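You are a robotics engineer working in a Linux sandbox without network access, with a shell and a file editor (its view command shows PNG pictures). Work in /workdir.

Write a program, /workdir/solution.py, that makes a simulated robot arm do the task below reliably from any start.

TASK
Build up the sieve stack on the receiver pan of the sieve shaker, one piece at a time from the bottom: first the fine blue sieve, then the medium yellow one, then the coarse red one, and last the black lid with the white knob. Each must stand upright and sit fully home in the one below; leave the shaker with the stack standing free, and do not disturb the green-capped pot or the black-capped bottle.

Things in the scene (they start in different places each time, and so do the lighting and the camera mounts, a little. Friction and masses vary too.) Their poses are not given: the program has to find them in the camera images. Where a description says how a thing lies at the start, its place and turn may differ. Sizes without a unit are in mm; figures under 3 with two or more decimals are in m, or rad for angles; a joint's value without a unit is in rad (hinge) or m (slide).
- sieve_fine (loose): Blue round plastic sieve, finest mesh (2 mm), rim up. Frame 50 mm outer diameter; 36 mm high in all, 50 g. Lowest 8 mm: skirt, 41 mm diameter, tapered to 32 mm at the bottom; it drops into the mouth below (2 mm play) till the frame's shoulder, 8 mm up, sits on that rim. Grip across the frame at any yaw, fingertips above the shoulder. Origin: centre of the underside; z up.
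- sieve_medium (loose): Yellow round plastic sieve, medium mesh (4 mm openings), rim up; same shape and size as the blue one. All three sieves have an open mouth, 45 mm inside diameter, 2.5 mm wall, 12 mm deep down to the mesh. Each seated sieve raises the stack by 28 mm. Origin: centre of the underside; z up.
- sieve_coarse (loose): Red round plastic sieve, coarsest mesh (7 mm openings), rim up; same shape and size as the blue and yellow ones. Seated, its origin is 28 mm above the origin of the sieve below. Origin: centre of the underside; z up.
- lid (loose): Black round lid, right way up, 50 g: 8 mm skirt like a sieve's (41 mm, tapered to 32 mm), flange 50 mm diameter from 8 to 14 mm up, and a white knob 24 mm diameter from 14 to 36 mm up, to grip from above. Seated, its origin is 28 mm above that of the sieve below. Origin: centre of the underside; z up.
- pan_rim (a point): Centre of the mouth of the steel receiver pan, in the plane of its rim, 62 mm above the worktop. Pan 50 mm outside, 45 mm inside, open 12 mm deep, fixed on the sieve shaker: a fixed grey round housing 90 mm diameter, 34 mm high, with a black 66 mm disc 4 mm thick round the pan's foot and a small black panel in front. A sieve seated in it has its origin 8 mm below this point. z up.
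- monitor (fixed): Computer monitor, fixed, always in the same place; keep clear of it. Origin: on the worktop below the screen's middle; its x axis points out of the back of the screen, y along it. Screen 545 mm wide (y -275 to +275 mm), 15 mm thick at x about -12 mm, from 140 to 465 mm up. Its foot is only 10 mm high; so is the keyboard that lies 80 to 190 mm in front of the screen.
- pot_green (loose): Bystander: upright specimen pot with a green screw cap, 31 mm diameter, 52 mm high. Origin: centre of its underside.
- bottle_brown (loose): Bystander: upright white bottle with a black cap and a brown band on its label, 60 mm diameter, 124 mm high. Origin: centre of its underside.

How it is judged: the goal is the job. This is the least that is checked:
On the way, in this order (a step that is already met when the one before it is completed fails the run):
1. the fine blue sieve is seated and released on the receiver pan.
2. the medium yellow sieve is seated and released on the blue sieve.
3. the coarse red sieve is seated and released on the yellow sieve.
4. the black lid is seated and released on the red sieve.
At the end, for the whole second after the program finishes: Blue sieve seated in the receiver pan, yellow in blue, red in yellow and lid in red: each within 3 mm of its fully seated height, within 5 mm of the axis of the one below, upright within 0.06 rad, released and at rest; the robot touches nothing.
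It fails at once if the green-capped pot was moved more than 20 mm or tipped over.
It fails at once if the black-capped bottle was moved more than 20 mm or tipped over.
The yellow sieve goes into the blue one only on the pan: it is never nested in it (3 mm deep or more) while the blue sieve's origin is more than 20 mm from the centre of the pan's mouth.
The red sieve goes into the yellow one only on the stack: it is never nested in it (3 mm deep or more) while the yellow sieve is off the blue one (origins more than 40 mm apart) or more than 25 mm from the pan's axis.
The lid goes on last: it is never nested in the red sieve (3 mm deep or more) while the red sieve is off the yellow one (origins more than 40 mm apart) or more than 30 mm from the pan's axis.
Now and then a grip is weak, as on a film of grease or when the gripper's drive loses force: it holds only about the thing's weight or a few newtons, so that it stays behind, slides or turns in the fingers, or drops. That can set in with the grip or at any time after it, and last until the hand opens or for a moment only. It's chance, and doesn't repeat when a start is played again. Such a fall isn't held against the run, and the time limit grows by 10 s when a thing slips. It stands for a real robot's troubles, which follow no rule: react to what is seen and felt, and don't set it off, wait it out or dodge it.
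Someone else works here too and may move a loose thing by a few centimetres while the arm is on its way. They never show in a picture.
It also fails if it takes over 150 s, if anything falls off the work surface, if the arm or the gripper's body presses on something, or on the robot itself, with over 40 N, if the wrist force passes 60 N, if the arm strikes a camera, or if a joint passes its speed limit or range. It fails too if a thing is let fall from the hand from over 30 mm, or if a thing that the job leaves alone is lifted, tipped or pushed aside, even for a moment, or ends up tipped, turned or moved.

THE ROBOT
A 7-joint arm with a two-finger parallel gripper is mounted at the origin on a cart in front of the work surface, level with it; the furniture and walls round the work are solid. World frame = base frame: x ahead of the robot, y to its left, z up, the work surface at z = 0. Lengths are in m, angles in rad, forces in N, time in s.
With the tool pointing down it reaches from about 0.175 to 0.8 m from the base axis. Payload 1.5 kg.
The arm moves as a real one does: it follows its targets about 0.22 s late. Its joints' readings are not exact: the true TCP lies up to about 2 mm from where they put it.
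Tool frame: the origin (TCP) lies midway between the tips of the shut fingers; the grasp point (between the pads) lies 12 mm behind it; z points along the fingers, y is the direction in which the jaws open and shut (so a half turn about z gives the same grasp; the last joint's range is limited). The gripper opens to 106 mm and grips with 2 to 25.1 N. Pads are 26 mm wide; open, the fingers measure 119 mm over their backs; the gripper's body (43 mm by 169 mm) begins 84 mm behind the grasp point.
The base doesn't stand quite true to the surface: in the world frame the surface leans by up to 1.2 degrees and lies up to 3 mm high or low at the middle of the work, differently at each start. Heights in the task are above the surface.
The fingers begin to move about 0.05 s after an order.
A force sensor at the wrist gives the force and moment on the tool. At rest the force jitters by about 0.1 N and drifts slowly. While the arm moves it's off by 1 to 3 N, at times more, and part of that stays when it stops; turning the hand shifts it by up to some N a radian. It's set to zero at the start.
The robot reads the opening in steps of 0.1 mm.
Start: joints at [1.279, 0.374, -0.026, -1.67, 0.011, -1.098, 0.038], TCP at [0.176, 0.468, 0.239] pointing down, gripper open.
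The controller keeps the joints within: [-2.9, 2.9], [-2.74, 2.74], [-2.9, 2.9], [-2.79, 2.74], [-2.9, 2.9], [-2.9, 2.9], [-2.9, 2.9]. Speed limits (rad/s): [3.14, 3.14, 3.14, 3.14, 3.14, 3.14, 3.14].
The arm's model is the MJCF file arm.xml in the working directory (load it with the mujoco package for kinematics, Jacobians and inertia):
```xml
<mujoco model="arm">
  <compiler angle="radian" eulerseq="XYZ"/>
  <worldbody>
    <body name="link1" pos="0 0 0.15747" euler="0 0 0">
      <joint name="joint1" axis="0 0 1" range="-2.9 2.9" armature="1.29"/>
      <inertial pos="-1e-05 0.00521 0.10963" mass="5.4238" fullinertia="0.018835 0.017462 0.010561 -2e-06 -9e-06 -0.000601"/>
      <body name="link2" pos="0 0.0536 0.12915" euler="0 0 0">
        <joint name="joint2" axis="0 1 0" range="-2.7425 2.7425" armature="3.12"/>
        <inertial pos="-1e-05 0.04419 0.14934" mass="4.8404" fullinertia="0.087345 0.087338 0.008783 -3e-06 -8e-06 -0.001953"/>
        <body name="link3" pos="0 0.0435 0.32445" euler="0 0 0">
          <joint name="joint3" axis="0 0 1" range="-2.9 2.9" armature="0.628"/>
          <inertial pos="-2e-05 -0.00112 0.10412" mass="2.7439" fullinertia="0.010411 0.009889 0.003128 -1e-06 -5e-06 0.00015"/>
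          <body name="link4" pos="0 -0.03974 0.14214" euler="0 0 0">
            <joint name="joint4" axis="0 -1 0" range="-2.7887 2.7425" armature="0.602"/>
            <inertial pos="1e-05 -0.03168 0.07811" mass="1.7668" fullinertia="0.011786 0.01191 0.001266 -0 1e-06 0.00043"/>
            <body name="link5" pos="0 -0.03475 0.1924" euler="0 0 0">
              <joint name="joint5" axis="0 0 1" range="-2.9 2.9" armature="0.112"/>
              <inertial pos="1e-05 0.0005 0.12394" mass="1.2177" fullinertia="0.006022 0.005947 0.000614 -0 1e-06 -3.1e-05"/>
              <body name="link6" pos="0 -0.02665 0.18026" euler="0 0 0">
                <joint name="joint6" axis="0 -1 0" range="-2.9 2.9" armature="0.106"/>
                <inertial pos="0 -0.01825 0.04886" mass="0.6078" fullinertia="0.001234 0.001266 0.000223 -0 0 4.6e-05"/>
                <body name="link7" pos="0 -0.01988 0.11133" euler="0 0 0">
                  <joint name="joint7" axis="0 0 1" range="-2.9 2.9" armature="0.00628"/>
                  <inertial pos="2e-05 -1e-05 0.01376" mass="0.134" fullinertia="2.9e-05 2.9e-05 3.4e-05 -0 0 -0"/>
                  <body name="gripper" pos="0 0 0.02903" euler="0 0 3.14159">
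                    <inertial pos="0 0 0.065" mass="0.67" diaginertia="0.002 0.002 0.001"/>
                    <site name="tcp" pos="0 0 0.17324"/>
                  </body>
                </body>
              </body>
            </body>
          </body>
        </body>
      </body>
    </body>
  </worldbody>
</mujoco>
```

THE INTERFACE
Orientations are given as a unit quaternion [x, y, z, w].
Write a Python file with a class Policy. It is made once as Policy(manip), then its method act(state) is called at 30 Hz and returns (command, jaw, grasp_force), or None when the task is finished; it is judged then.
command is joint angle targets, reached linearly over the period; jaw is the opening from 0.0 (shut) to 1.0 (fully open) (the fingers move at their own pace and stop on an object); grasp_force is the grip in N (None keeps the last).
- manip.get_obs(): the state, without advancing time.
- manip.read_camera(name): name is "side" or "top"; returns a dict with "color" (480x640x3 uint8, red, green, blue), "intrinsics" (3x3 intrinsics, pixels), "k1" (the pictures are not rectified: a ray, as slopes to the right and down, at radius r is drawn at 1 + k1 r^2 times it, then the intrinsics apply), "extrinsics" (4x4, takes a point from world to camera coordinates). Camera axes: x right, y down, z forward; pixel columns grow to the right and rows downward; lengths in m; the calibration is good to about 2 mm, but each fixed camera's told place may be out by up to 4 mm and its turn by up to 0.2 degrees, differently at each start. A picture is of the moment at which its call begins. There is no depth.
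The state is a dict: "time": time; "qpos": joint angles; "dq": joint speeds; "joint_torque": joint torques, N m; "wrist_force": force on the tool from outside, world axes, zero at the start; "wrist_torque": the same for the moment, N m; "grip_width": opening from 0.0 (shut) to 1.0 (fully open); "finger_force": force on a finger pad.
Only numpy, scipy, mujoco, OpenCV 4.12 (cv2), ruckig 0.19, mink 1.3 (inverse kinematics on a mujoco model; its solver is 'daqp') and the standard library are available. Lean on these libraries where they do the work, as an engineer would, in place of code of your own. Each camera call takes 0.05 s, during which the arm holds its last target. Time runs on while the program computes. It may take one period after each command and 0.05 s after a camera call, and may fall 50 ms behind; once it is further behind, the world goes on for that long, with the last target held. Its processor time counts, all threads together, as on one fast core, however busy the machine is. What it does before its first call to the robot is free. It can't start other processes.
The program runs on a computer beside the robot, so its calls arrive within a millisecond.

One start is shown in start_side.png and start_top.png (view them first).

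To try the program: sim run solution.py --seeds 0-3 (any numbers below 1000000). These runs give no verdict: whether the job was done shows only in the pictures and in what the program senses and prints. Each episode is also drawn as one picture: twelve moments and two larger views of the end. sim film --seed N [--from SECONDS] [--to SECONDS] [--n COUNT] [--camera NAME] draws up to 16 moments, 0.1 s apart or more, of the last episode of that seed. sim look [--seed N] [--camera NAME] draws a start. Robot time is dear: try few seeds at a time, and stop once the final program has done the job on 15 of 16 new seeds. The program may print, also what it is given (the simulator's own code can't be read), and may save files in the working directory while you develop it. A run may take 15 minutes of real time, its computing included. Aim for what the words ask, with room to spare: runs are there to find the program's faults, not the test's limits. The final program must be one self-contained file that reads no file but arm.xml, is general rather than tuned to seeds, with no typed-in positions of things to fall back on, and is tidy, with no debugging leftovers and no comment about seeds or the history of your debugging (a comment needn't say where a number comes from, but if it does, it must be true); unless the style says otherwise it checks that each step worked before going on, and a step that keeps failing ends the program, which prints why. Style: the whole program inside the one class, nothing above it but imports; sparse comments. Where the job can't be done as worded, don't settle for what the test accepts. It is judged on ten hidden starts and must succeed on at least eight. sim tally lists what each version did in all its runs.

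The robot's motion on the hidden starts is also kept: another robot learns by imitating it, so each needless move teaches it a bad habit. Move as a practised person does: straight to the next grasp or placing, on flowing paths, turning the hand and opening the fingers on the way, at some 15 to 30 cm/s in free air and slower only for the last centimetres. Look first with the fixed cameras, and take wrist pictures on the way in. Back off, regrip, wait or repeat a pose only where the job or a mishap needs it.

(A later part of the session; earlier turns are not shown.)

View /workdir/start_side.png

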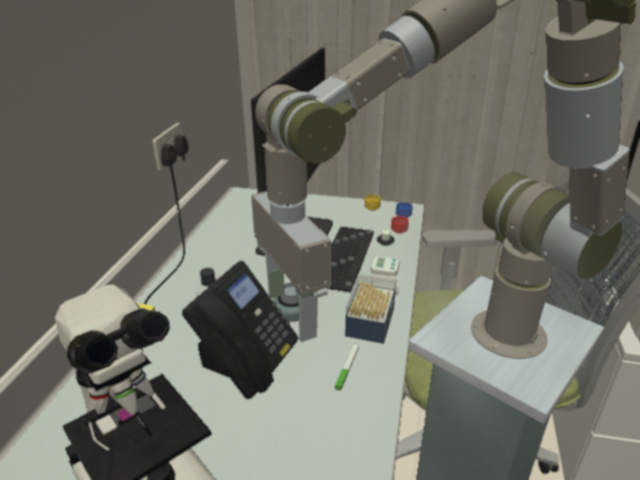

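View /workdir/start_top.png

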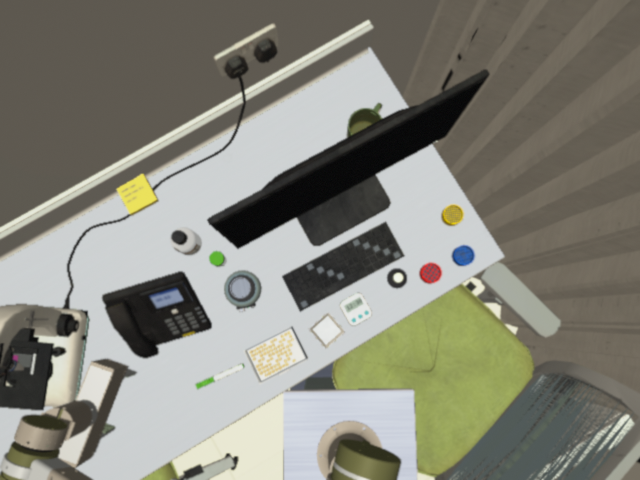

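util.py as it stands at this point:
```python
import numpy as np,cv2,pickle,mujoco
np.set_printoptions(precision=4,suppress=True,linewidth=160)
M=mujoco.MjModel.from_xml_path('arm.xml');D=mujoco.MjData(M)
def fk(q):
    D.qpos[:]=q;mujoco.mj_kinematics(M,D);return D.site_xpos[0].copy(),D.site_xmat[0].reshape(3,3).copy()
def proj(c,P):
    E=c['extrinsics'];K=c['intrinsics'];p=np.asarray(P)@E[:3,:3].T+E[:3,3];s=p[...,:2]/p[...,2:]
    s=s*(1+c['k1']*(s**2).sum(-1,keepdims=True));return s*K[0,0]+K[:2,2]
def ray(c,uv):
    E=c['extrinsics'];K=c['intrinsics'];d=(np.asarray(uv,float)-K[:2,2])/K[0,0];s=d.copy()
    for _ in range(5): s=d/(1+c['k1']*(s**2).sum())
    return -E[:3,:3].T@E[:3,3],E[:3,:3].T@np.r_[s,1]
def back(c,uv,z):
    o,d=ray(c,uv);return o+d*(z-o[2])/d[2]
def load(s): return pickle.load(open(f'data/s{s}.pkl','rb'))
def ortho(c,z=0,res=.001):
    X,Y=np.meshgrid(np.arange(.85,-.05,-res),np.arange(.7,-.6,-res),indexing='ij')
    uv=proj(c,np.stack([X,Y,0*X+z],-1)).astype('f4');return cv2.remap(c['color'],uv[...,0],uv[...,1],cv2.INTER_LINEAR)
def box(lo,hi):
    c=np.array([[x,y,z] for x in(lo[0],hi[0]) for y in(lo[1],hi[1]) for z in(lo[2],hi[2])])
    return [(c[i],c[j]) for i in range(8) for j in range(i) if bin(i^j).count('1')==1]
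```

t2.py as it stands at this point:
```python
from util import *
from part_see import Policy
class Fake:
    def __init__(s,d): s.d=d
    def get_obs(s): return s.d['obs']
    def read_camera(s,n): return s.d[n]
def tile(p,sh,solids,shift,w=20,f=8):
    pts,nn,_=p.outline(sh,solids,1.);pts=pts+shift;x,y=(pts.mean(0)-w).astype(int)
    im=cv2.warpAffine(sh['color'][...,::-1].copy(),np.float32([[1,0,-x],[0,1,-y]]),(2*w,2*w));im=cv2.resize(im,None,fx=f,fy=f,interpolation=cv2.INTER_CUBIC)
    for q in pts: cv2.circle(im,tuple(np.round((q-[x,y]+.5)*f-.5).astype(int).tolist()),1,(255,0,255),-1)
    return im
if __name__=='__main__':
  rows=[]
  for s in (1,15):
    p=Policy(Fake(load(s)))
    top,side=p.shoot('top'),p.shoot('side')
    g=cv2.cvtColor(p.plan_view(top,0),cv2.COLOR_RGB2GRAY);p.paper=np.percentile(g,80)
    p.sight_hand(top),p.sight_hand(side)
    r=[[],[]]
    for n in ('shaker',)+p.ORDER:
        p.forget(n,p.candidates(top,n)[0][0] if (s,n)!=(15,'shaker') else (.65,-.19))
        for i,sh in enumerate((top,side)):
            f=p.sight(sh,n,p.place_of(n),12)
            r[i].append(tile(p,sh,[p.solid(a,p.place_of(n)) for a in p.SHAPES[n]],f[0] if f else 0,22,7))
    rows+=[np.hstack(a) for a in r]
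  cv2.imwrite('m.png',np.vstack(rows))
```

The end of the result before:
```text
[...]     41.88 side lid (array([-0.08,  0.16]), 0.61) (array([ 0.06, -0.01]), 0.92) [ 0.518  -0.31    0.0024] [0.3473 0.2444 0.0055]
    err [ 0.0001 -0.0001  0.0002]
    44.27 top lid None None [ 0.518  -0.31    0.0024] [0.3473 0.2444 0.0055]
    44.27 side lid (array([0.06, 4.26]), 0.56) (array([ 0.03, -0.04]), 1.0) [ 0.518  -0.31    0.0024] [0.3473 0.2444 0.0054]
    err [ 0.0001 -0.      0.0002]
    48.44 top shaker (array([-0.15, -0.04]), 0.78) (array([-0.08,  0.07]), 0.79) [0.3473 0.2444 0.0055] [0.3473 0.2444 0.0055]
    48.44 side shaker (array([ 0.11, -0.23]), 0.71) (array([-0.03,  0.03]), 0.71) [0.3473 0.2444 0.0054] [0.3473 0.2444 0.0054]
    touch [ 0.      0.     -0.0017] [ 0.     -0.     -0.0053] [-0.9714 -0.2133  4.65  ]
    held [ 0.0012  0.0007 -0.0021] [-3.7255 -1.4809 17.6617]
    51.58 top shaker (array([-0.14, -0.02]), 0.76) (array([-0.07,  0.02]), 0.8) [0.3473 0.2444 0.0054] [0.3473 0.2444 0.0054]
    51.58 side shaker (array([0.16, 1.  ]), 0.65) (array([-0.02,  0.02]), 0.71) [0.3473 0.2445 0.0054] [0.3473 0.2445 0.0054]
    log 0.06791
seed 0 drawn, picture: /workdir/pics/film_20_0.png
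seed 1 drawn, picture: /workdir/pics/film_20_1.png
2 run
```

View /workdir/pics/film_20_0.png

```bash
cd /workdir; python -c "import matplotlib" ; cat > t4.py <<'E'
from util import *
from t2 import tile
import importlib,sys
def shots(name,mod='exp'):
    log,sh,x=pickle.load(open(f'logs/{name}.pkl','rb'))
    class F:
        def get_obs(s): return s.o
        def read_camera(s,n): return s.r
    f=F();p=importlib.import_module(mod).Policy(f);p.x=x.copy();out=[]
    for n,o,r in sh:
        f.o,f.r=o,r;out.append(dict(p.shoot(n),obs=o))
    p.paper=float(np.percentile(cv2.cvtColor(p.plan_view(out[0],0),cv2.COLOR_RGB2GRAY),80))
    return p,out,log
if __name__=='__main__':
    p,S,log=shots('0.07655')
    T=[tile(p,s,s['gripper'],0,48,4) for s in S[2:26]]
    T=T[0::2]+T[1::2]
    cv2.imwrite('m.png',np.vstack([np.hstack(T[i*6:i*6+6]) for i in range(4)]))
    t=np.array([l[0]['time'] for l in log[:-1]]);P=np.array([p.hand(l[0]['qpos'])[0] for l in log[:-1]]);C=np.array([l[2][:3] for l in log[:-1]])
    for i in list(range(0,56))+list(range(150,215,1))+list(range(255,340)):
        l=log[i][0];print('%.2f'%t[i],(C[i]*1000).round(1),(P[i]*1000).round(1),'v %.0f'%(np.linalg.norm(P[i]-P[i-1])/(t[i]-t[i-1])*1000),l['wrist_force'].round(1),'%.1f %.1f'%(l['grip_width']*106,l['finger_force']),'%.0f'%(log[i][3]*1000))
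E
python t4.py
```

View /workdir/m.png

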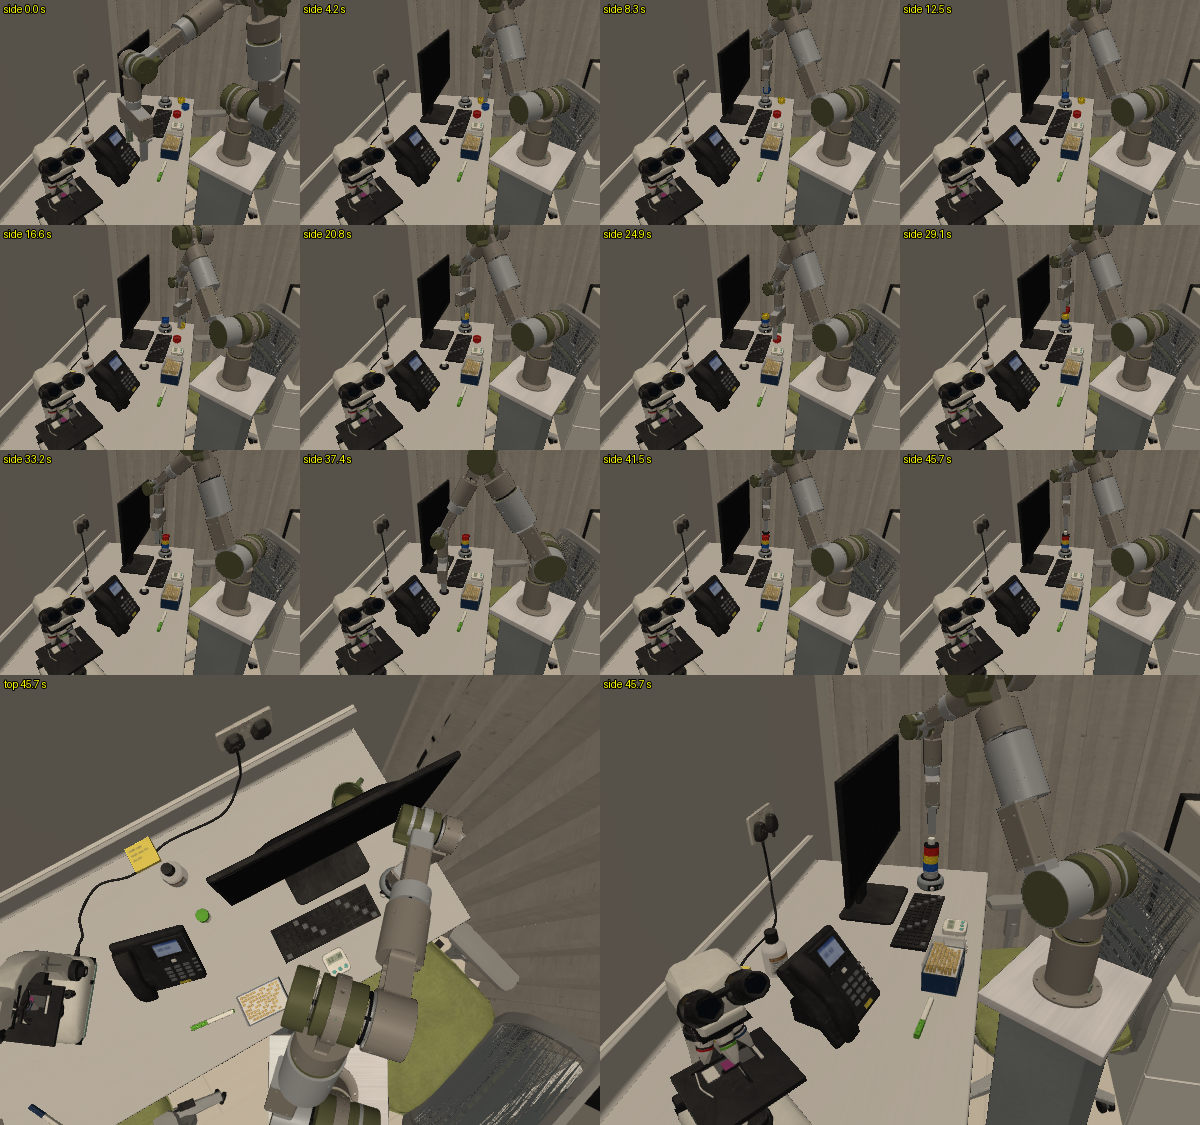

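```text
0.00 [174.6 468.3 250.3] [174.5 468.6 250.3] v -17 [0. 0. 0.] 105.9 0.0 110
0.22 [174.8 467.7 250.3] [174.5 468.6 250.4] v 0 [-0.1 -0.   0. ] 105.9 0.0 0
0.25 [175.3 466.4 250.3] [174.5 468.6 250.4] v 1 [-0.1 -0.1 -0. ] 105.1 0.0 0
0.28 [176.1 464.2 250.3] [174.4 468.7 250.4] v 4 [-0.1 -0.7 -0.2] 101.2 0.0 0
0.32 [177.3 460.9 250.3] [174.5 469.  250.7] v 15 [-0.3 -0.2  0.4] 95.4 0.0 0
0.35 [178.9 456.4 250.3] [174.8 469.5 251.1] v 18 [-0.1  0.8  0.5] 88.8 0.0 0
0.38 [181.  450.7 250.3] [174.8 469.2 251.2] v 9 [-0.6  0.3  0.5] 82.6 0.0 0
0.42 [183.4 444.2 250.3] [174.8 468.2 251. ] v 29 [-0.9  0.2  0.1] 79.2 0.0 0
0.45 [186.  437.  250.3] [175.1 466.7 250.8] v 46 [-0.2  0.5  0.3] 77.6 0.0 0
0.48 [188.7 429.4 250.3] [175.8 464.5 250.6] v 70 [-0.1  0.6 -0.3] 76.7 0.0 0
0.52 [191.6 421.6 250.3] [176.8 461.5 250.4] v 97 [-0.4  1.  -0.9] 76.5 0.0 0
0.55 [194.4 413.7 250.3] [178.3 457.6 250.4] v 125 [-0.6  1.2 -1.4] 76.2 0.0 0
0.58 [197.3 405.9 250.3] [180.2 452.9 250.5] v 151 [-2.2  1.  -1.1] 76.0 0.0 0
0.62 [200.1 398.1 250.3] [182.3 447.5 250.6] v 174 [-1.2  1.  -0.7] 76.0 0.0 0
0.65 [203.  390.2 250.3] [184.7 441.6 250.7] v 191 [-0.6  1.9  0.1] 76.0 0.0 0
0.68 [205.8 382.4 250.3] [187.2 435.2 250.9] v 205 [-2.   1.2  0.1] 76.0 0.0 0
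0.72 [208.6 374.6 250.3] [189.8 428.5 251.1] v 215 [-1.2 -0.4 -0.3] 76.0 0.0 0
0.75 [211.5 366.7 250.3] [192.5 421.5 251.2] v 225 [-2.1 -0.8  0.8] 76.0 0.0 0
0.78 [214.3 358.9 250.3] [195.3 414.3 251.4] v 232 [-1.6  0.4  0.3] 76.0 0.0 0
0.82 [217.2 351.1 250.3] [198.1 406.9 251.5] v 237 [-1.9  0.2  0.7] 76.0 0.0 0
0.85 [220.  343.2 250.3] [200.9 399.4 251.6] v 241 [ 0.4 -1.2  0.2] 76.0 0.0 0
0.88 [222.9 335.4 250.3] [203.7 391.8 251.7] v 244 [-1.  -0.7 -0.8] 76.0 0.0 0
0.92 [225.7 327.6 250.3] [206.6 384.2 251.8] v 245 [-0.3 -0.6 -1.8] 76.0 0.0 0
0.95 [228.6 319.7 250.3] [209.4 376.4 251.8] v 247 [-0.6 -1.  -1. ] 76.0 0.0 0
0.98 [231.4 311.9 250.3] [212.3 368.7 251.9] v 248 [-0.7 -0.6 -1.4] 76.0 0.0 0
1.02 [234.3 304.1 250.3] [215.2 360.9 251.9] v 248 [ 1.5  0.4 -0.3] 76.0 0.0 0
1.05 [237.1 296.2 250.3] [218.  353.1 252. ] v 249 [0.2 0.4 0.2] 76.0 0.0 0
1.08 [239.9 288.4 250.3] [220.9 345.3 252. ] v 250 [-0.   1.5  0.5] 76.0 0.0 0
1.12 [242.8 280.6 250.3] [223.8 337.5 252.1] v 249 [-0.6  0.9 -0.2] 76.0 0.0 0
1.15 [245.6 272.7 250.3] [226.6 329.7 252.1] v 250 [ 1.1  0.2 -0.1] 76.0 0.0 0
1.18 [248.5 264.9 250.3] [229.5 321.8 252.1] v 250 [ 0.8 -0.4 -0. ] 76.0 0.0 0
1.22 [251.3 257.1 250.3] [232.3 314.  252.1] v 250 [ 1.8  0.5 -1.2] 76.0 0.0 0
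1.25 [254.2 249.3 250.3] [235.2 306.2 252.2] v 251 [-0.   0.1  0.1] 76.0 0.0 0
1.28 [257.  241.4 250.3] [238.  298.3 252.2] v 250 [-1.   0.2  0.3] 76.0 0.0 0
1.32 [259.9 233.6 250.3] [240.9 290.5 252.2] v 250 [-1.2  0.1 -0.9] 76.0 0.0 0
1.35 [262.7 225.8 250.3] [243.7 282.6 252.2] v 250 [-0.2  1.2 -2. ] 76.0 0.0 0
1.38 [265.6 217.9 250.3] [246.6 274.8 252.2] v 251 [ 1.3  1.9 -0. ] 76.0 0.0 12
1.52 [268.4 210.1 250.3] [257.2 244.8 252.3] v 239 [ 1.8 -0.2 -0.3] 76.0 0.0 0
1.55 [271.2 202.3 250.3] [258.7 240.  252.2] v 151 [ 0.6 -0.3  0. ] 76.0 0.0 0
1.58 [274.1 194.4 250.3] [259.9 236.3 252.2] v 116 [0.2 1.1 0.2] 76.0 0.0 0
1.62 [276.9 186.6 250.3] [261.5 232.1 252.2] v 134 [0.2 1.5 0.5] 76.0 0.0 0
1.65 [279.8 178.8 250.3] [263.5 226.9 252.3] v 168 [1.2 1.3 0.9] 76.0 0.0 0
1.68 [282.6 170.9 250.3] [265.6 221.1 252.2] v 185 [ 0.2  0.  -0.4] 76.0 0.0 0
1.72 [285.5 163.1 250.3] [267.7 215.  252.2] v 193 [ 1.1  1.7 -0.4] 76.0 0.0 0
1.75 [288.3 155.3 250.3] [270.1 208.5 252.2] v 207 [ 0.5  1.3 -0.7] 76.0 0.0 0
1.78 [291.1 147.5 250.1] [272.7 201.6 252.2] v 221 [-1.2  0.8 -0.5] 76.0 0.0 0
1.82 [294.  139.7 249.7] [275.4 194.5 252.2] v 228 [ 0.5  0.4 -1.1] 76.0 0.0 0
1.85 [296.8 132.  248.9] [278.  187.3 252.2] v 232 [ 1.6 -0.4 -0.7] 76.0 0.0 0
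1.88 [299.5 124.4 247.8] [280.8 179.9 252.2] v 237 [ 1.4 -0.3 -0.6] 76.0 0.0 0
1.92 [302.2 116.9 246.1] [283.6 172.3 252.2] v 241 [ 2.1 -0.1  0.5] 76.0 0.0 0
1.95 [304.9 109.5 243.9] [286.4 164.8 252. ] v 243 [ 2.6 -0.1 -0.8] 76.0 0.0 0
1.98 [307.6 102.2 241.3] [289.2 157.2 251.8] v 242 [ 0.9 -0.6  0.1] 76.0 0.0 0
2.02 [310.2  94.9 238.4] [292.  149.6 251.3] v 242 [ 0.9 -0.4  0.2] 76.0 0.0 0
2.05 [312.8  87.7 235.3] [294.9 142.1 250.6] v 244 [2.7 0.1 0.4] 76.0 0.0 0
2.08 [315.5  80.5 232. ] [297.7 134.6 249.6] v 243 [ 0.6 -0.3  0.1] 76.0 0.0 0
2.12 [318.1  73.4 228.6] [300.4 127.1 248.3] v 242 [ 0.2 -0.5  1.1] 76.0 0.0 0
5.38 [ 427.1 -227.    31.1] [ 427.3 -227.5   43.6] v 74 [ 1.9 -0.7 -0.1] 76.0 0.0 0
5.42 [ 427.1 -227.    30.8] [ 427.2 -227.4   41.3] v 69 [ 1.7 -0.8 -1. ] 76.0 0.0 0
5.45 [ 427.1 -227.    30.6] [ 427.1 -227.4   39.2] v 63 [ 1.7 -1.5  0.1] 76.0 0.0 0
5.48 [ 427.1 -227.    30.6] [ 427.  -227.3   37.3] v 56 [ 1.7 -1.7 -0.2] 76.0 0.0 0
5.52 [ 427.1 -227.    30.6] [ 427.  -227.2   35.8] v 47 [ 1.5 -1.8  0.3] 76.0 0.0 0
5.55 [ 427.1 -227.    30.6] [ 427.  -227.1   34.5] v 38 [ 2.  -1.   0.4] 76.0 0.0 0
5.58 [ 427.1 -227.    30.6] [ 427.  -227.1   33.5] v 29 [ 1.7 -1.2  0. ] 76.0 0.0 0
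5.62 [ 427.1 -227.    30.6] [ 427.  -227.1   32.8] v 22 [ 1.6 -0.9  0. ] 76.0 0.0 0
5.65 [ 427.1 -227.    30.6] [ 427.1 -227.1   32.3] v 16 [ 1.6 -1.1  0.1] 76.0 0.0 0
5.68 [ 427.1 -227.    30.6] [ 427.2 -227.1   31.9] v 11 [ 2.2 -1.1  0.2] 76.0 0.0 0
5.72 [ 427.1 -227.    30.6] [ 427.2 -227.1   31.6] v 8 [ 2.1 -1.5 -0.1] 76.0 0.0 0
5.75 [ 427.1 -227.    30.6] [ 427.2 -227.1   31.4] v 6 [ 2.2 -1.5 -0. ] 76.0 0.0 0
5.78 [ 427.1 -227.    30.6] [ 427.2 -227.1   31.3] v 5 [ 2.1 -1.5  0. ] 76.0 0.0 0
5.82 [ 427.1 -227.    30.6] [ 427.3 -227.1   31.2] v 4 [ 2.1 -1.2 -0.1] 76.0 0.0 0
5.85 [ 427.1 -227.    30.6] [ 427.3 -227.1   31.1] v 3 [ 2.1 -1.2 -0.2] 76.0 0.0 0
5.88 [ 427.1 -227.    30.6] [ 427.2 -227.1   31. ] v 2 [ 2.1 -1.3  0. ] 76.0 0.0 0
5.92 [ 427.1 -227.    30.6] [ 427.2 -227.1   30.9] v 2 [ 2.2 -1.2 -0. ] 76.0 0.0 0
5.95 [ 427.1 -227.    30.6] [ 427.2 -227.1   30.9] v 2 [ 2.3 -1.3 -0.1] 76.0 0.0 0
5.98 [ 427.1 -227.    30.6] [ 427.2 -227.1   30.8] v 1 [ 2.  -1.2 -0. ] 76.0 0.0 0
6.02 [ 427.1 -227.    30.6] [ 427.2 -227.1   30.8] v 1 [ 2.  -1.  -0.1] 76.0 0.0 0
6.05 [ 427.1 -227.    30.6] [ 427.2 -227.1   30.8] v 1 [ 2.  -1.2 -0.1] 76.0 0.0 0
6.08 [ 427.1 -227.    30.6] [ 427.2 -227.1   30.7] v 1 [ 2.1 -1.  -0.3] 75.2 0.0 0
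6.12 [ 427.1 -227.    30.6] [ 427.2 -227.    30.7] v 1 [ 2.  -1.1 -0.2] 71.2 0.0 0
6.15 [ 427.1 -227.    30.6] [ 427.1 -227.    30.7] v 1 [ 2.1 -1.1 -0.3] 65.5 0.0 0
6.18 [ 427.1 -227.    30.6] [ 427.1 -227.    30.7] v 1 [ 2.  -1.1 -0.1] 58.8 0.0 0
6.22 [ 427.1 -227.    30.6] [ 427.  -226.9   30.7] v 4 [ 1.6 -1.2  0.2] 51.9 0.0 0
6.25 [ 427.1 -227.    30.6] [ 427.1 -227.    30.7] v 2 [ 1.7 -1.3 -0.6] 49.9 15.0 0
6.28 [ 427.1 -227.    30.6] [ 427.1 -227.    30.6] v 1 [ 1.7 -1.  -0.1] 49.9 15.0 0
6.32 [ 427.1 -227.    30.6] [ 427.1 -227.    30.7] v 0 [ 2.1 -1.2 -0.1] 49.9 15.0 0
6.35 [ 427.1 -227.    30.6] [ 427.1 -227.    30.7] v 0 [ 2.  -1.1  0.1] 49.9 15.0 0
6.38 [ 427.1 -227.    30.6] [ 427.1 -227.    30.6] v 0 [ 2.1 -1.   0. ] 49.9 15.0 0
6.42 [ 427.1 -227.    30.6] [ 427.1 -227.    30.6] v 0 [ 2.1 -1.  -0. ] 49.9 15.0 0
6.45 [ 427.1 -227.    30.6] [ 427.1 -227.    30.6] v 0 [ 2.  -1.1  0.1] 49.9 15.0 0
6.48 [ 427.1 -227.    30.6] [ 427.1 -227.    30.6] v 0 [ 2.  -1.   0.1] 49.9 15.0 0
6.52 [ 427.1 -227.    30.6] [ 427.1 -227.    30.6] v 0 [ 2.1 -1.1  0.2] 49.9 15.0 0
6.55 [ 427.1 -227.    30.6] [ 427.1 -227.    30.6] v 0 [ 2.  -1.1  0.2] 49.9 15.0 0
6.58 [ 427.1 -227.    30.6] [ 427.1 -227.    30.6] v 0 [ 2.1 -1.1  0.3] 49.9 15.0 0
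6.62 [ 427.1 -227.    30.6] [ 427.1 -227.    30.6] v 0 [ 2.1 -0.9  0.3] 49.9 15.0 0
6.65 [ 427.1 -227.    30.6] [ 427.1 -227.    30.6] v 0 [ 2.  -1.1  0.2] 49.9 15.0 0
6.68 [ 427.1 -227.    30.6] [ 427.1 -227.    30.6] v 0 [ 2.2 -1.1  0.3] 49.9 15.0 0
6.72 [ 427.1 -227.    30.7] [ 427.1 -227.    30.6] v 0 [ 1.9 -1.1  0.4] 49.9 15.0 14
6.85 [ 427.1 -227.    31.1] [ 427.1 -227.    30.6] v 0 [ 2.1 -1.   0.7] 49.9 15.0 0
6.88 [ 427.1 -227.    32. ] [ 427.1 -227.    30.6] v 0 [ 1.9 -1.   0.5] 49.9 15.0 0
6.92 [ 427.1 -227.    33.4] [ 427.1 -227.    30.6] v 0 [ 1.9 -1.   0.5] 49.9 15.0 0
6.95 [ 427.1 -227.    35.4] [ 427.1 -227.    30.6] v 0 [ 1.9 -0.9  0.7] 49.9 15.0 0
6.98 [ 427.1 -227.    38.4] [ 427.1 -227.    30.6] v 0 [ 1.9 -0.9  0.6] 49.9 15.0 0
7.02 [ 427.1 -227.    42. ] [ 427.1 -227.    30.6] v 0 [ 2.  -1.1  0.2] 49.9 15.0 0
7.05 [ 427.1 -227.    46.1] [ 426.9 -226.9   30.7] v 6 [ 2.4 -1.6 -0.7] 49.9 15.0 0
7.08 [ 427.1 -227.    50.7] [ 426.3 -226.5   31.1] v 25 [ 2.3 -1.  -1.1] 49.9 15.0 0
7.12 [ 427.1 -227.    55.6] [ 425.7 -226.3   32.3] v 40 [ 1.5 -0.4 -0.8] 49.9 15.0 0
7.15 [ 427.1 -227.    60.6] [ 425.4 -226.2   34.1] v 56 [ 2.2 -0.5 -0.2] 49.9 15.0 0
7.18 [ 427.1 -227.    65.6] [ 425.3 -226.2   36.6] v 73 [ 1.8 -0.6 -0.6] 49.9 15.0 0
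7.22 [ 427.1 -227.    70.6] [ 425.1 -226.    39.5] v 89 [ 1.6 -0.3 -1.5] 49.9 15.0 0
7.25 [ 427.1 -227.    75.6] [ 425.2 -226.1   43.1] v 106 [ 1.6 -0.7 -2.3] 49.9 15.0 0
7.28 [ 427.3 -226.9   80.5] [ 425.6 -226.3   47.1] v 122 [ 2.2 -1.4 -1.5] 49.9 15.0 0
7.32 [ 427.9 -226.8   85.4] [ 426.1 -226.5   51.5] v 132 [ 2.6 -0.8 -0.9] 49.9 15.0 0
7.35 [ 429.1 -226.4   90.1] [ 426.4 -226.7   56.1] v 138 [ 2.9 -1.4 -0.1] 49.9 15.0 0
7.38 [ 431.1 -225.8   94.7] [ 426.7 -226.8   60.7] v 141 [ 2.  -0.9 -0.5] 49.9 15.0 0
7.42 [ 434.2 -224.9   99. ] [ 426.8 -226.9   65.5] v 141 [ 1.  -0.9 -0.4] 49.9 15.0 0
7.45 [ 438.5 -223.6  103. ] [ 427.  -226.9   70.2] v 143 [ 1.5 -0.2 -1. ] 49.9 15.0 0
7.48 [ 443.7 -222.1  106.9] [ 427.3 -226.9   74.9] v 143 [ 1.8 -0.6 -0.9] 49.9 15.0 0
7.52 [ 449.8 -220.3  110.5] [ 427.9 -226.7   79.7] v 143 [ 1.8 -1.1 -0.8] 49.9 15.0 0
7.55 [ 456.5 -218.3  114. ] [ 429.1 -226.4   84.3] v 144 [ 2.3 -0.8 -1. ] 49.9 15.0 0
7.58 [ 463.7 -216.2  117.3] [ 430.9 -226.    88.8] v 147 [ 2.4 -1.2 -1.5] 49.9 15.0 0
7.62 [ 471.  -214.1  120.5] [ 433.5 -225.4   93.2] v 153 [ 1.3 -1.4 -1.3] 49.9 15.0 0
8.98 [ 561.7 -187.4  104.6] [ 561.5 -187.6  104.9] v 2 [ 1.8 -1.3 -0.4] 49.9 15.0 1
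9.02 [ 561.7 -187.4  104.6] [ 561.6 -187.6  104.8] v 2 [ 1.9 -1.2 -0.5] 49.9 15.0 0
9.05 [ 561.7 -187.4  104.5] [ 561.6 -187.6  104.8] v 1 [ 1.7 -1.4 -0.6] 49.9 15.0 16
9.18 [ 561.7 -187.4  104.5] [ 561.6 -187.6  104.7] v 1 [ 1.7 -1.3 -0.5] 49.9 15.0 1
9.22 [ 561.7 -187.4  104.4] [ 561.6 -187.6  104.6] v 1 [ 1.8 -1.4 -0.5] 49.9 15.0 0
9.25 [ 561.7 -187.4  104.2] [ 561.6 -187.6  104.6] v 1 [ 1.7 -1.3 -0.5] 49.9 15.0 0
9.28 [ 561.7 -187.4  103.9] [ 561.6 -187.5  104.6] v 1 [ 1.8 -1.3 -0.4] 49.9 15.0 0
9.32 [ 561.7 -187.4  103.5] [ 561.6 -187.5  104.6] v 2 [ 1.8 -1.3 -0.6] 49.9 15.0 0
9.35 [ 561.7 -187.4  103. ] [ 561.7 -187.4  104.5] v 2 [ 2.  -1.3 -0.6] 49.9 15.0 0
9.38 [ 561.7 -187.4  102.5] [ 561.7 -187.4  104.5] v 2 [ 2.  -1.1 -0.5] 49.9 15.0 1
9.42 [ 561.7 -187.4  101.9] [ 561.8 -187.4  104.4] v 3 [ 1.9 -1.3 -0.5] 49.9 15.0 0
9.45 [ 561.7 -187.3  101.2] [ 561.9 -187.5  104.3] v 5 [ 1.8 -1.2 -0.5] 49.9 15.0 0
9.48 [ 561.7 -187.3  100.6] [ 561.9 -187.5  104.1] v 6 [ 1.9 -1.4 -0.4] 49.9 15.0 0
9.52 [ 561.7 -187.3   99.9] [ 562.1 -187.5  103.8] v 9 [ 1.8 -1.3 -0.8] 49.9 15.0 0
9.55 [ 561.7 -187.3   99.2] [ 562.2 -187.6  103.5] v 11 [ 2.  -1.3 -0.8] 49.9 15.0 0
9.58 [ 561.7 -187.3   98.6] [ 562.4 -187.6  103.1] v 12 [ 2.  -1.3 -0.5] 49.9 15.0 0
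9.62 [ 561.7 -187.3   97.9] [ 562.5 -187.6  102.7] v 13 [ 2.3 -1.4 -0.3] 49.9 15.0 0
9.65 [ 561.7 -187.3   97.2] [ 562.7 -187.7  102.2] v 15 [ 2.1 -1.8 -0.4] 49.9 15.0 0
9.68 [ 561.7 -187.3   96.6] [ 562.9 -187.8  101.7] v 16 [ 2.2 -1.7 -0.3] 49.9 15.0 0
9.72 [ 561.7 -187.3   95.9] [ 562.8 -187.7  101.1] v 18 [ 1.6 -1.7 -0.8] 49.9 15.0 0
9.75 [ 561.7 -187.3   95.2] [ 562.6 -187.7  100.4] v 23 [ 1.9 -1.8 -0.6] 49.9 15.0 0
9.78 [ 561.7 -187.3   94.6] [ 562.4 -187.6   99.6] v 24 [ 1.9 -1.5 -0.7] 49.9 15.0 0
9.82 [ 561.7 -187.3   93.9] [ 562.2 -187.5   98.9] v 23 [ 2.2 -1.4 -0.8] 49.9 15.0 0
9.85 [ 561.7 -187.2   93.2] [ 562.1 -187.4   98.2] v 22 [ 2.1 -1.3 -0.1] 49.9 15.0 0
9.88 [ 561.7 -187.2   92.6] [ 562.1 -187.4   97.5] v 21 [ 1.8 -1.5 -0.5] 49.9 15.0 0
9.92 [ 561.7 -187.2   91.9] [ 562.  -187.3   96.8] v 20 [ 1.9 -1.1 -0.5] 49.9 15.0 0
9.95 [ 561.7 -187.2   91.2] [ 562.  -187.3   96.1] v 20 [ 1.8 -1.2 -0.4] 49.9 15.0 0
9.98 [ 561.6 -187.2   90.6] [ 561.9 -187.3   95.5] v 20 [ 1.4 -1.2 -0.6] 49.9 15.0 0
10.02 [ 561.6 -187.2   89.9] [ 561.9 -187.3   94.8] v 20 [ 1.5 -1.1 -0.9] 49.9 15.0 0
10.05 [ 561.6 -187.2   89.2] [ 561.9 -187.3   94.1] v 20 [ 1.7 -0.8 -0.7] 49.9 15.0 0
10.08 [ 561.6 -187.2   88.6] [ 561.8 -187.3   93.4] v 20 [ 2.1 -0.8 -0.5] 49.9 15.0 1
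10.12 [ 561.6 -187.2   87.9] [ 561.8 -187.3   92.8] v 20 [ 2.5 -1.1 -0.7] 49.9 15.0 0
10.15 [ 561.6 -187.2   87.2] [ 561.8 -187.2   92.1] v 20 [ 2.2 -0.5 -0.7] 49.9 15.0 0
10.18 [ 561.6 -187.2   86.6] [ 561.8 -187.2   91.4] v 20 [ 2.1 -0.7 -0.6] 49.9 15.0 0
10.22 [ 561.6 -187.2   85.9] [ 561.7 -187.2   90.7] v 20 [ 1.6 -1.1 -0.6] 49.9 15.0 0
10.25 [ 561.6 -187.1   85.2] [ 561.7 -187.2   90.1] v 20 [ 1.5 -1.1 -0.5] 49.9 15.0 0
10.28 [ 561.6 -187.1   84.6] [ 561.7 -187.2   89.4] v 20 [ 2.  -1.6 -0.7] 49.9 15.0 0
10.32 [ 561.6 -187.1   83.9] [ 561.7 -187.2   88.7] v 20 [ 2.  -1.7 -0.5] 49.9 15.0 1
10.35 [ 561.6 -187.1   83.3] [ 561.7 -187.2   88.1] v 20 [ 2.  -1.7 -0.7] 49.9 15.0 0
10.38 [ 561.6 -187.1   82.8] [ 561.7 -187.2   87.4] v 20 [ 1.9 -1.2 -0.6] 49.9 15.0 0
10.42 [ 561.6 -187.1   82.4] [ 561.7 -187.2   86.7] v 20 [ 1.9 -1.  -0.2] 49.9 15.0 0
10.45 [ 561.6 -187.1   82. ] [ 561.7 -187.2   86.1] v 20 [ 1.9 -0.7 -0.9] 49.9 15.0 0
10.48 [ 561.6 -187.1   81.8] [ 561.7 -187.2   85.4] v 19 [ 2.4 -1.  -0.5] 49.9 15.0 0
10.52 [ 561.6 -187.1   81.8] [ 561.7 -187.2   84.9] v 16 [ 1.7 -0.5  4.8] 49.9 15.0 0
10.55 [ 561.6 -187.1   81.8] [ 562.  -187.3   84.9] v 11 [ 1.9 -0.8  2.7] 49.9 15.0 0
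10.58 [ 561.6 -187.1   81.8] [ 562.  -187.3   84.9] v 1 [ 0.8 -0.3  5.6] 49.9 15.0 0
10.62 [ 561.6 -187.1   81.8] [ 562.  -187.3   84.9] v 1 [ 0.4 -0.   7.4] 49.9 15.0 0
10.65 [ 561.6 -187.1   81.8] [ 562.1 -187.4   84.9] v 4 [ 0.6 -0.3  8.3] 49.9 15.0 0
10.68 [ 561.6 -187.1   81.8] [ 562.3 -187.6   84.8] v 8 [ 0.7 -0.2  9.3] 49.9 15.0 0
10.72 [ 561.6 -187.1   81.8] [ 562.4 -187.6   84.8] v 3 [ 0.4 -0.   9.7] 49.9 15.0 0
10.75 [ 561.6 -187.1   81.8] [ 562.4 -187.6   84.8] v 0 [0.  0.1 9.9] 49.9 15.0 0
10.78 [ 561.6 -187.1   81.8] [ 562.4 -187.6   84.8] v 0 [-0.1 -0.1 10.3] 49.9 15.0 0
10.82 [ 561.6 -187.1   81.8] [ 562.4 -187.6   84.8] v 0 [-0.1  0.2 10.4] 49.9 15.0 0
10.85 [ 561.6 -187.1   81.8] [ 562.4 -187.6   84.8] v 0 [-0.2  0.2 10.6] 49.9 15.0 0
10.88 [ 561.6 -187.1   81.8] [ 562.4 -187.6   84.8] v 0 [-0.2  0.2 10.9] 49.9 15.0 0
10.92 [ 561.6 -187.1   81.8] [ 562.4 -187.6   84.8] v 0 [-0.2  0.2 10.8] 49.9 15.0 0
10.95 [ 561.6 -187.1   81.8] [ 562.4 -187.6   84.8] v 0 [-0.3  0.3 11. ] 49.9 15.0 0
10.98 [ 561.6 -187.1   81.8] [ 562.4 -187.6   84.8] v 0 [-0.2  0.3 11. ] 49.9 15.0 0
11.02 [ 561.6 -187.1   81.8] [ 562.4 -187.6   84.8] v 0 [-0.3  0.2 10.9] 49.9 15.0 0
11.05 [ 561.6 -187.1   81.8] [ 562.4 -187.6   84.8] v 0 [-0.3  0.4 11. ] 49.9 15.0 0
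11.08 [ 561.6 -187.1   81.8] [ 562.9 -187.8   84.6] v 14 [ 1.1 -1.5  1. ] 50.7 0.1 0
11.12 [ 561.6 -187.1   81.8] [ 563.1 -187.6   83.3] v 40 [ 1.4 -1.8  0.2] 54.8 0.0 0
11.15 [ 561.6 -187.1   81.8] [ 562.1 -187.1   81.9] v 55 [ 1.3 -1.1 -1.1] 60.5 0.0 0
11.18 [ 561.6 -187.1   81.8] [ 561.2 -186.7   81.1] v 37 [ 1.1 -0.8 -1.3] 67.0 0.0 0
11.22 [ 561.6 -187.1   81.8] [ 561.4 -186.8   81.2] v 6 [ 1.3 -0.8 -1.1] 71.6 0.0 0
11.25 [ 561.6 -187.1   81.8] [ 561.8 -187.    81.4] v 16 [ 2.2 -1.2 -0. ] 73.8 0.0 0
11.28 [ 561.6 -187.1   81.8] [ 561.6 -187.    81.5] v 6 [ 1.6 -1.4 -0.1] 74.9 0.0 0
11.32 [ 561.6 -187.1   81.8] [ 561.3 -187.    81.3] v 10 [ 1.3 -1.5 -0.3] 75.5 0.0 0
11.35 [ 561.6 -187.1   81.8] [ 561.4 -186.9   81.1] v 5 [ 1.6 -1.3 -0.5] 75.8 0.0 0
11.38 [ 561.6 -187.1   81.8] [ 561.5 -186.9   81.2] v 3 [ 1.6 -1.3 -0.4] 75.9 0.0 0
11.42 [ 561.6 -187.1   81.9] [ 561.4 -186.9   81.4] v 5 [ 1.6 -1.5 -0.5] 75.9 0.0 0
11.45 [ 561.6 -187.1   82.2] [ 561.5 -186.9   81.4] v 3 [ 1.7 -1.3 -0.4] 75.9 0.0 0
11.48 [ 561.6 -187.1   82.9] [ 561.4 -186.9   81.3] v 4 [ 1.9 -1.2 -0.7] 76.0 0.0 0
11.52 [ 561.6 -187.1   84. ] [ 561.2 -186.9   81.2] v 7 [ 1.7 -1.3 -0.7] 76.0 0.0 0
11.55 [ 561.6 -187.1   85.7] [ 561.2 -186.9   81.2] v 2 [ 1.8 -1.  -0.4] 76.0 0.0 0
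11.58 [ 561.6 -187.1   88. ] [ 561.3 -186.9   81.3] v 5 [ 1.9 -1.1 -0.4] 76.0 0.0 0
11.62 [ 561.6 -187.1   90.9] [ 561.2 -186.8   81.4] v 3 [ 1.8 -1.3 -0.1] 76.0 0.0 0
11.65 [ 561.6 -187.1   94.2] [ 560.8 -186.7   81.4] v 12 [ 2.2 -1.2  0.2] 76.0 0.0 0
11.68 [ 561.6 -187.1   97.9] [ 560.2 -186.5   81.5] v 18 [ 2.  -1.6 -0.1] 76.0 0.0 0
11.72 [ 561.6 -187.1  101.8] [ 559.7 -186.4   82.1] v 26 [ 2.  -1.7 -0.5] 76.0 0.0 0
11.75 [ 561.6 -187.1  105.8] [ 559.4 -186.3   83.5] v 43 [ 2.  -2.1 -0.6] 76.0 0.0 0
11.78 [ 561.6 -187.1  109.8] [ 559.6 -186.4   85.7] v 64 [ 2.3 -1.9 -0.5] 76.0 0.0 0
11.82 [ 561.6 -187.1  113.7] [ 560.1 -186.5   88.3] v 82 [ 1.4 -1.7 -0.3] 76.0 0.0 0
11.85 [ 561.6 -187.1  117.5] [ 560.5 -186.6   91.4] v 94 [ 1.6 -2.   0.1] 76.0 0.0 0
11.88 [ 561.6 -187.1  121. ] [ 560.8 -186.7   94.8] v 102 [ 1.7 -2.1 -1.1] 76.0 0.0 0
Traceback (most recent call last):
  File "<string>", line 1, in <module>
    import matplotlib
ModuleNotFoundError: No module named 'matplotlib'
```

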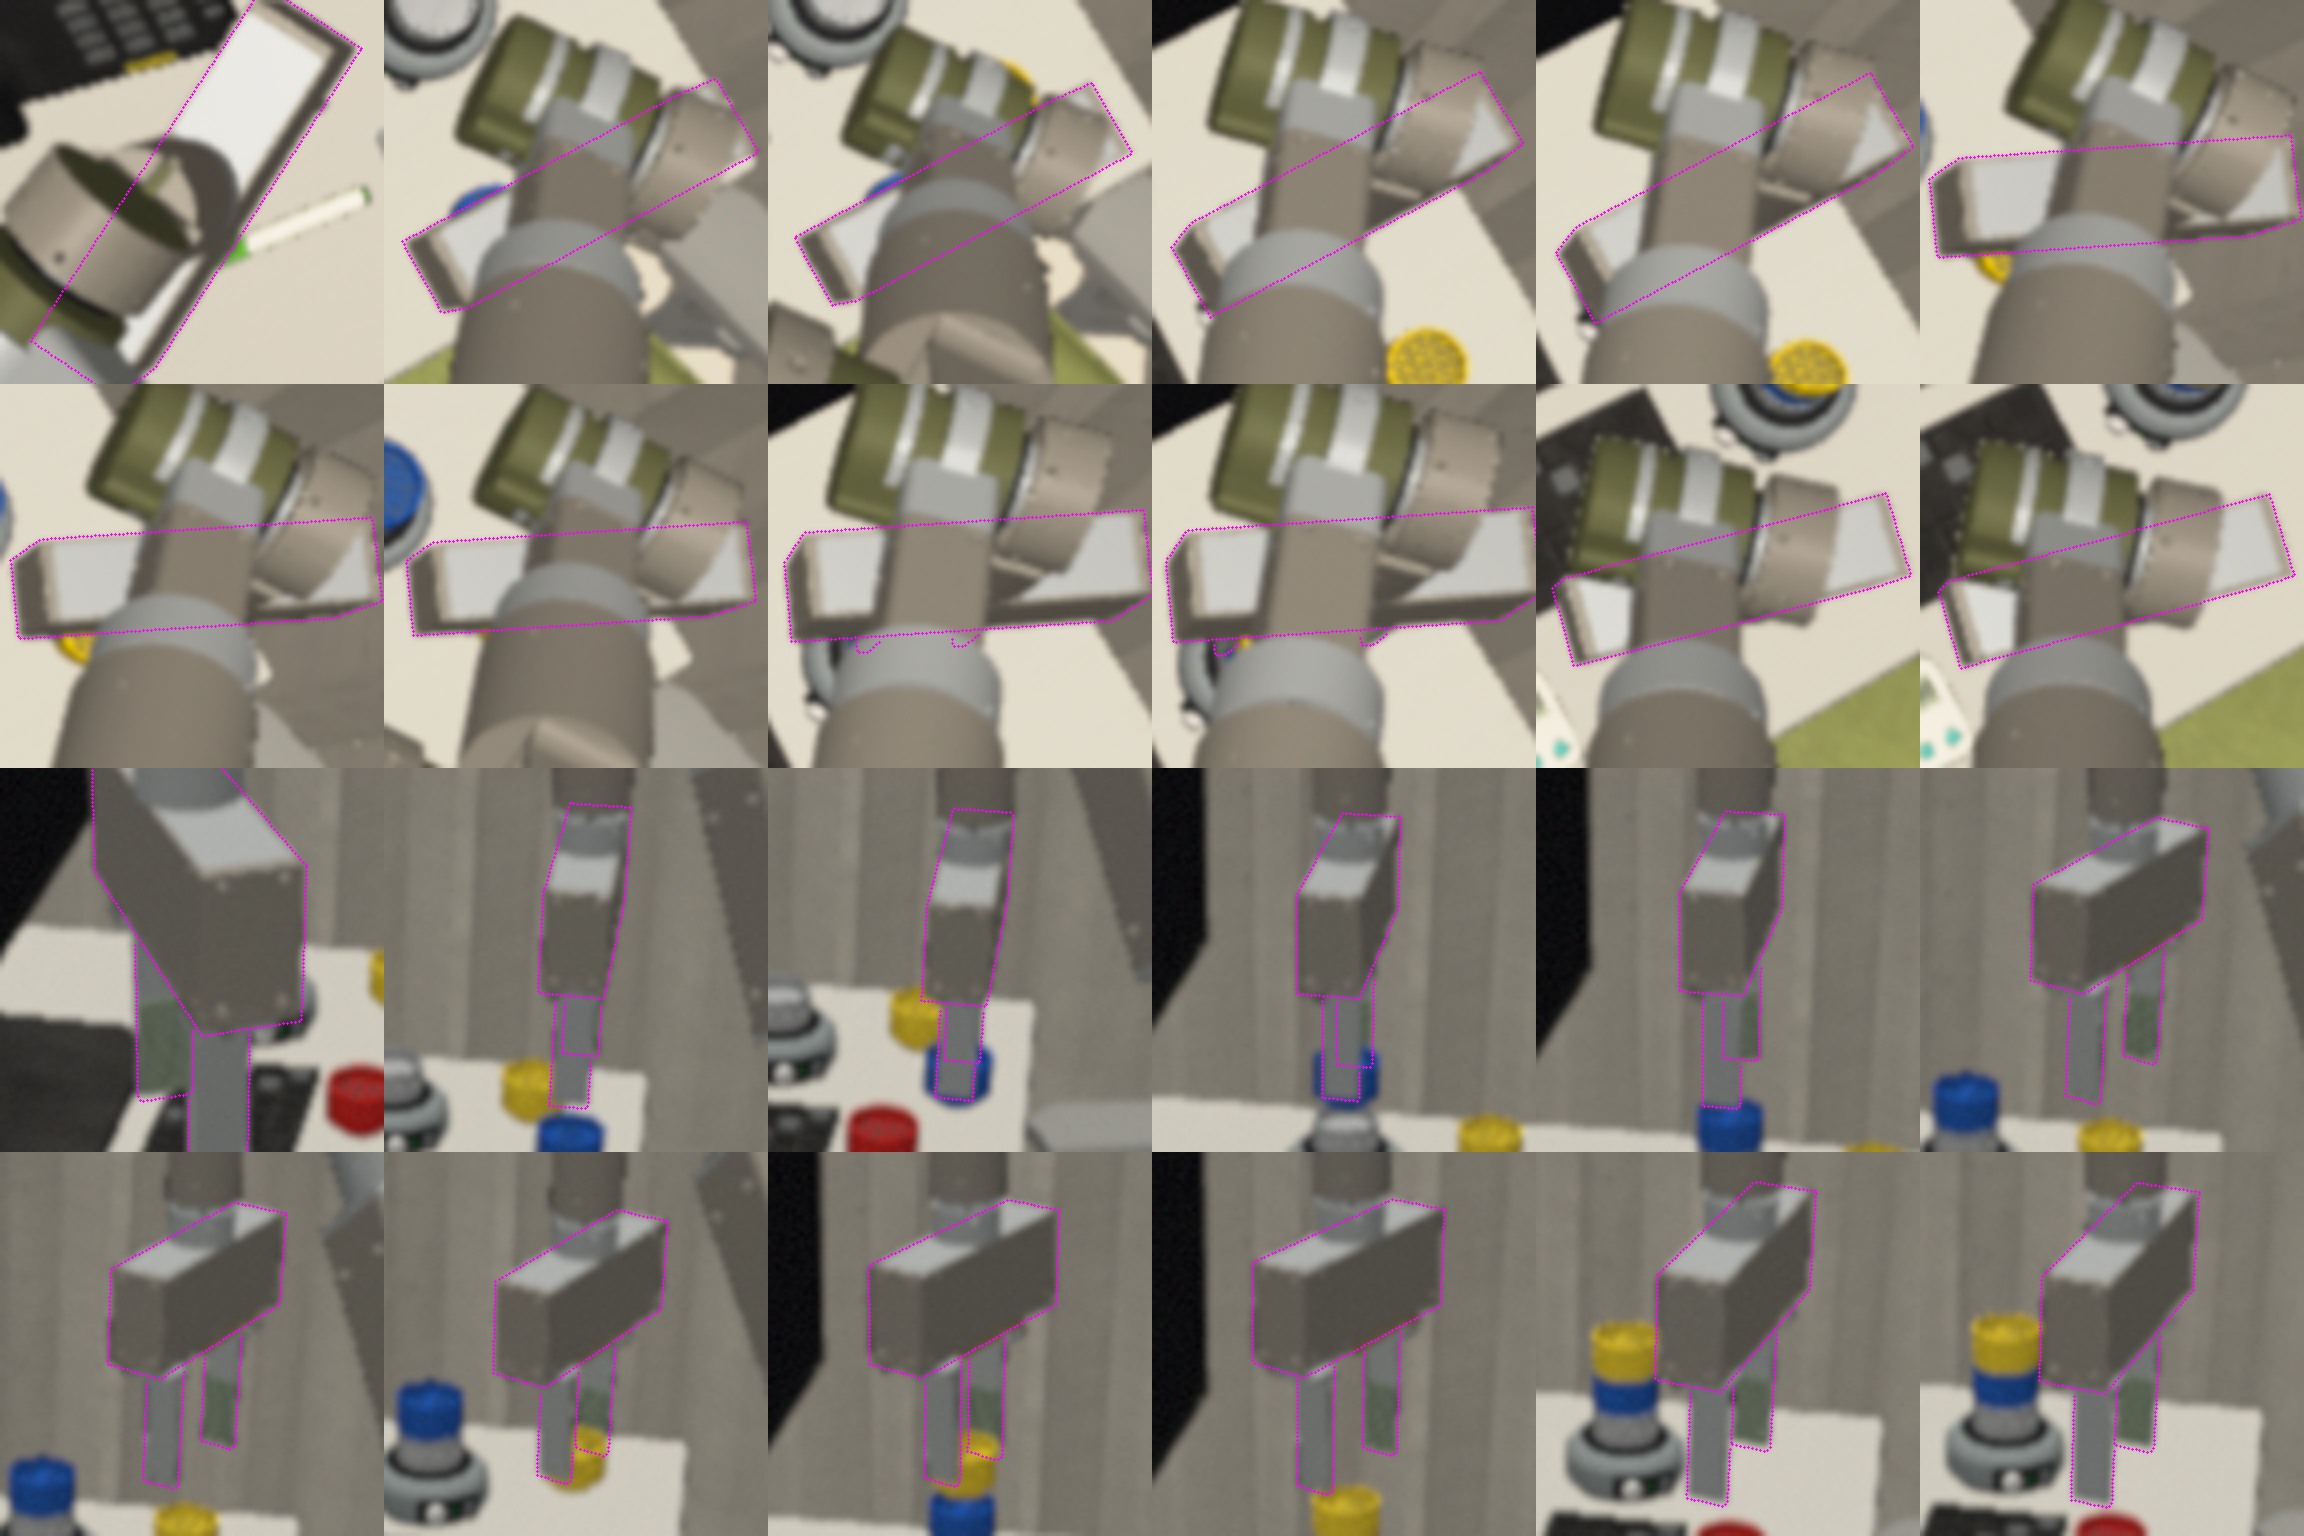

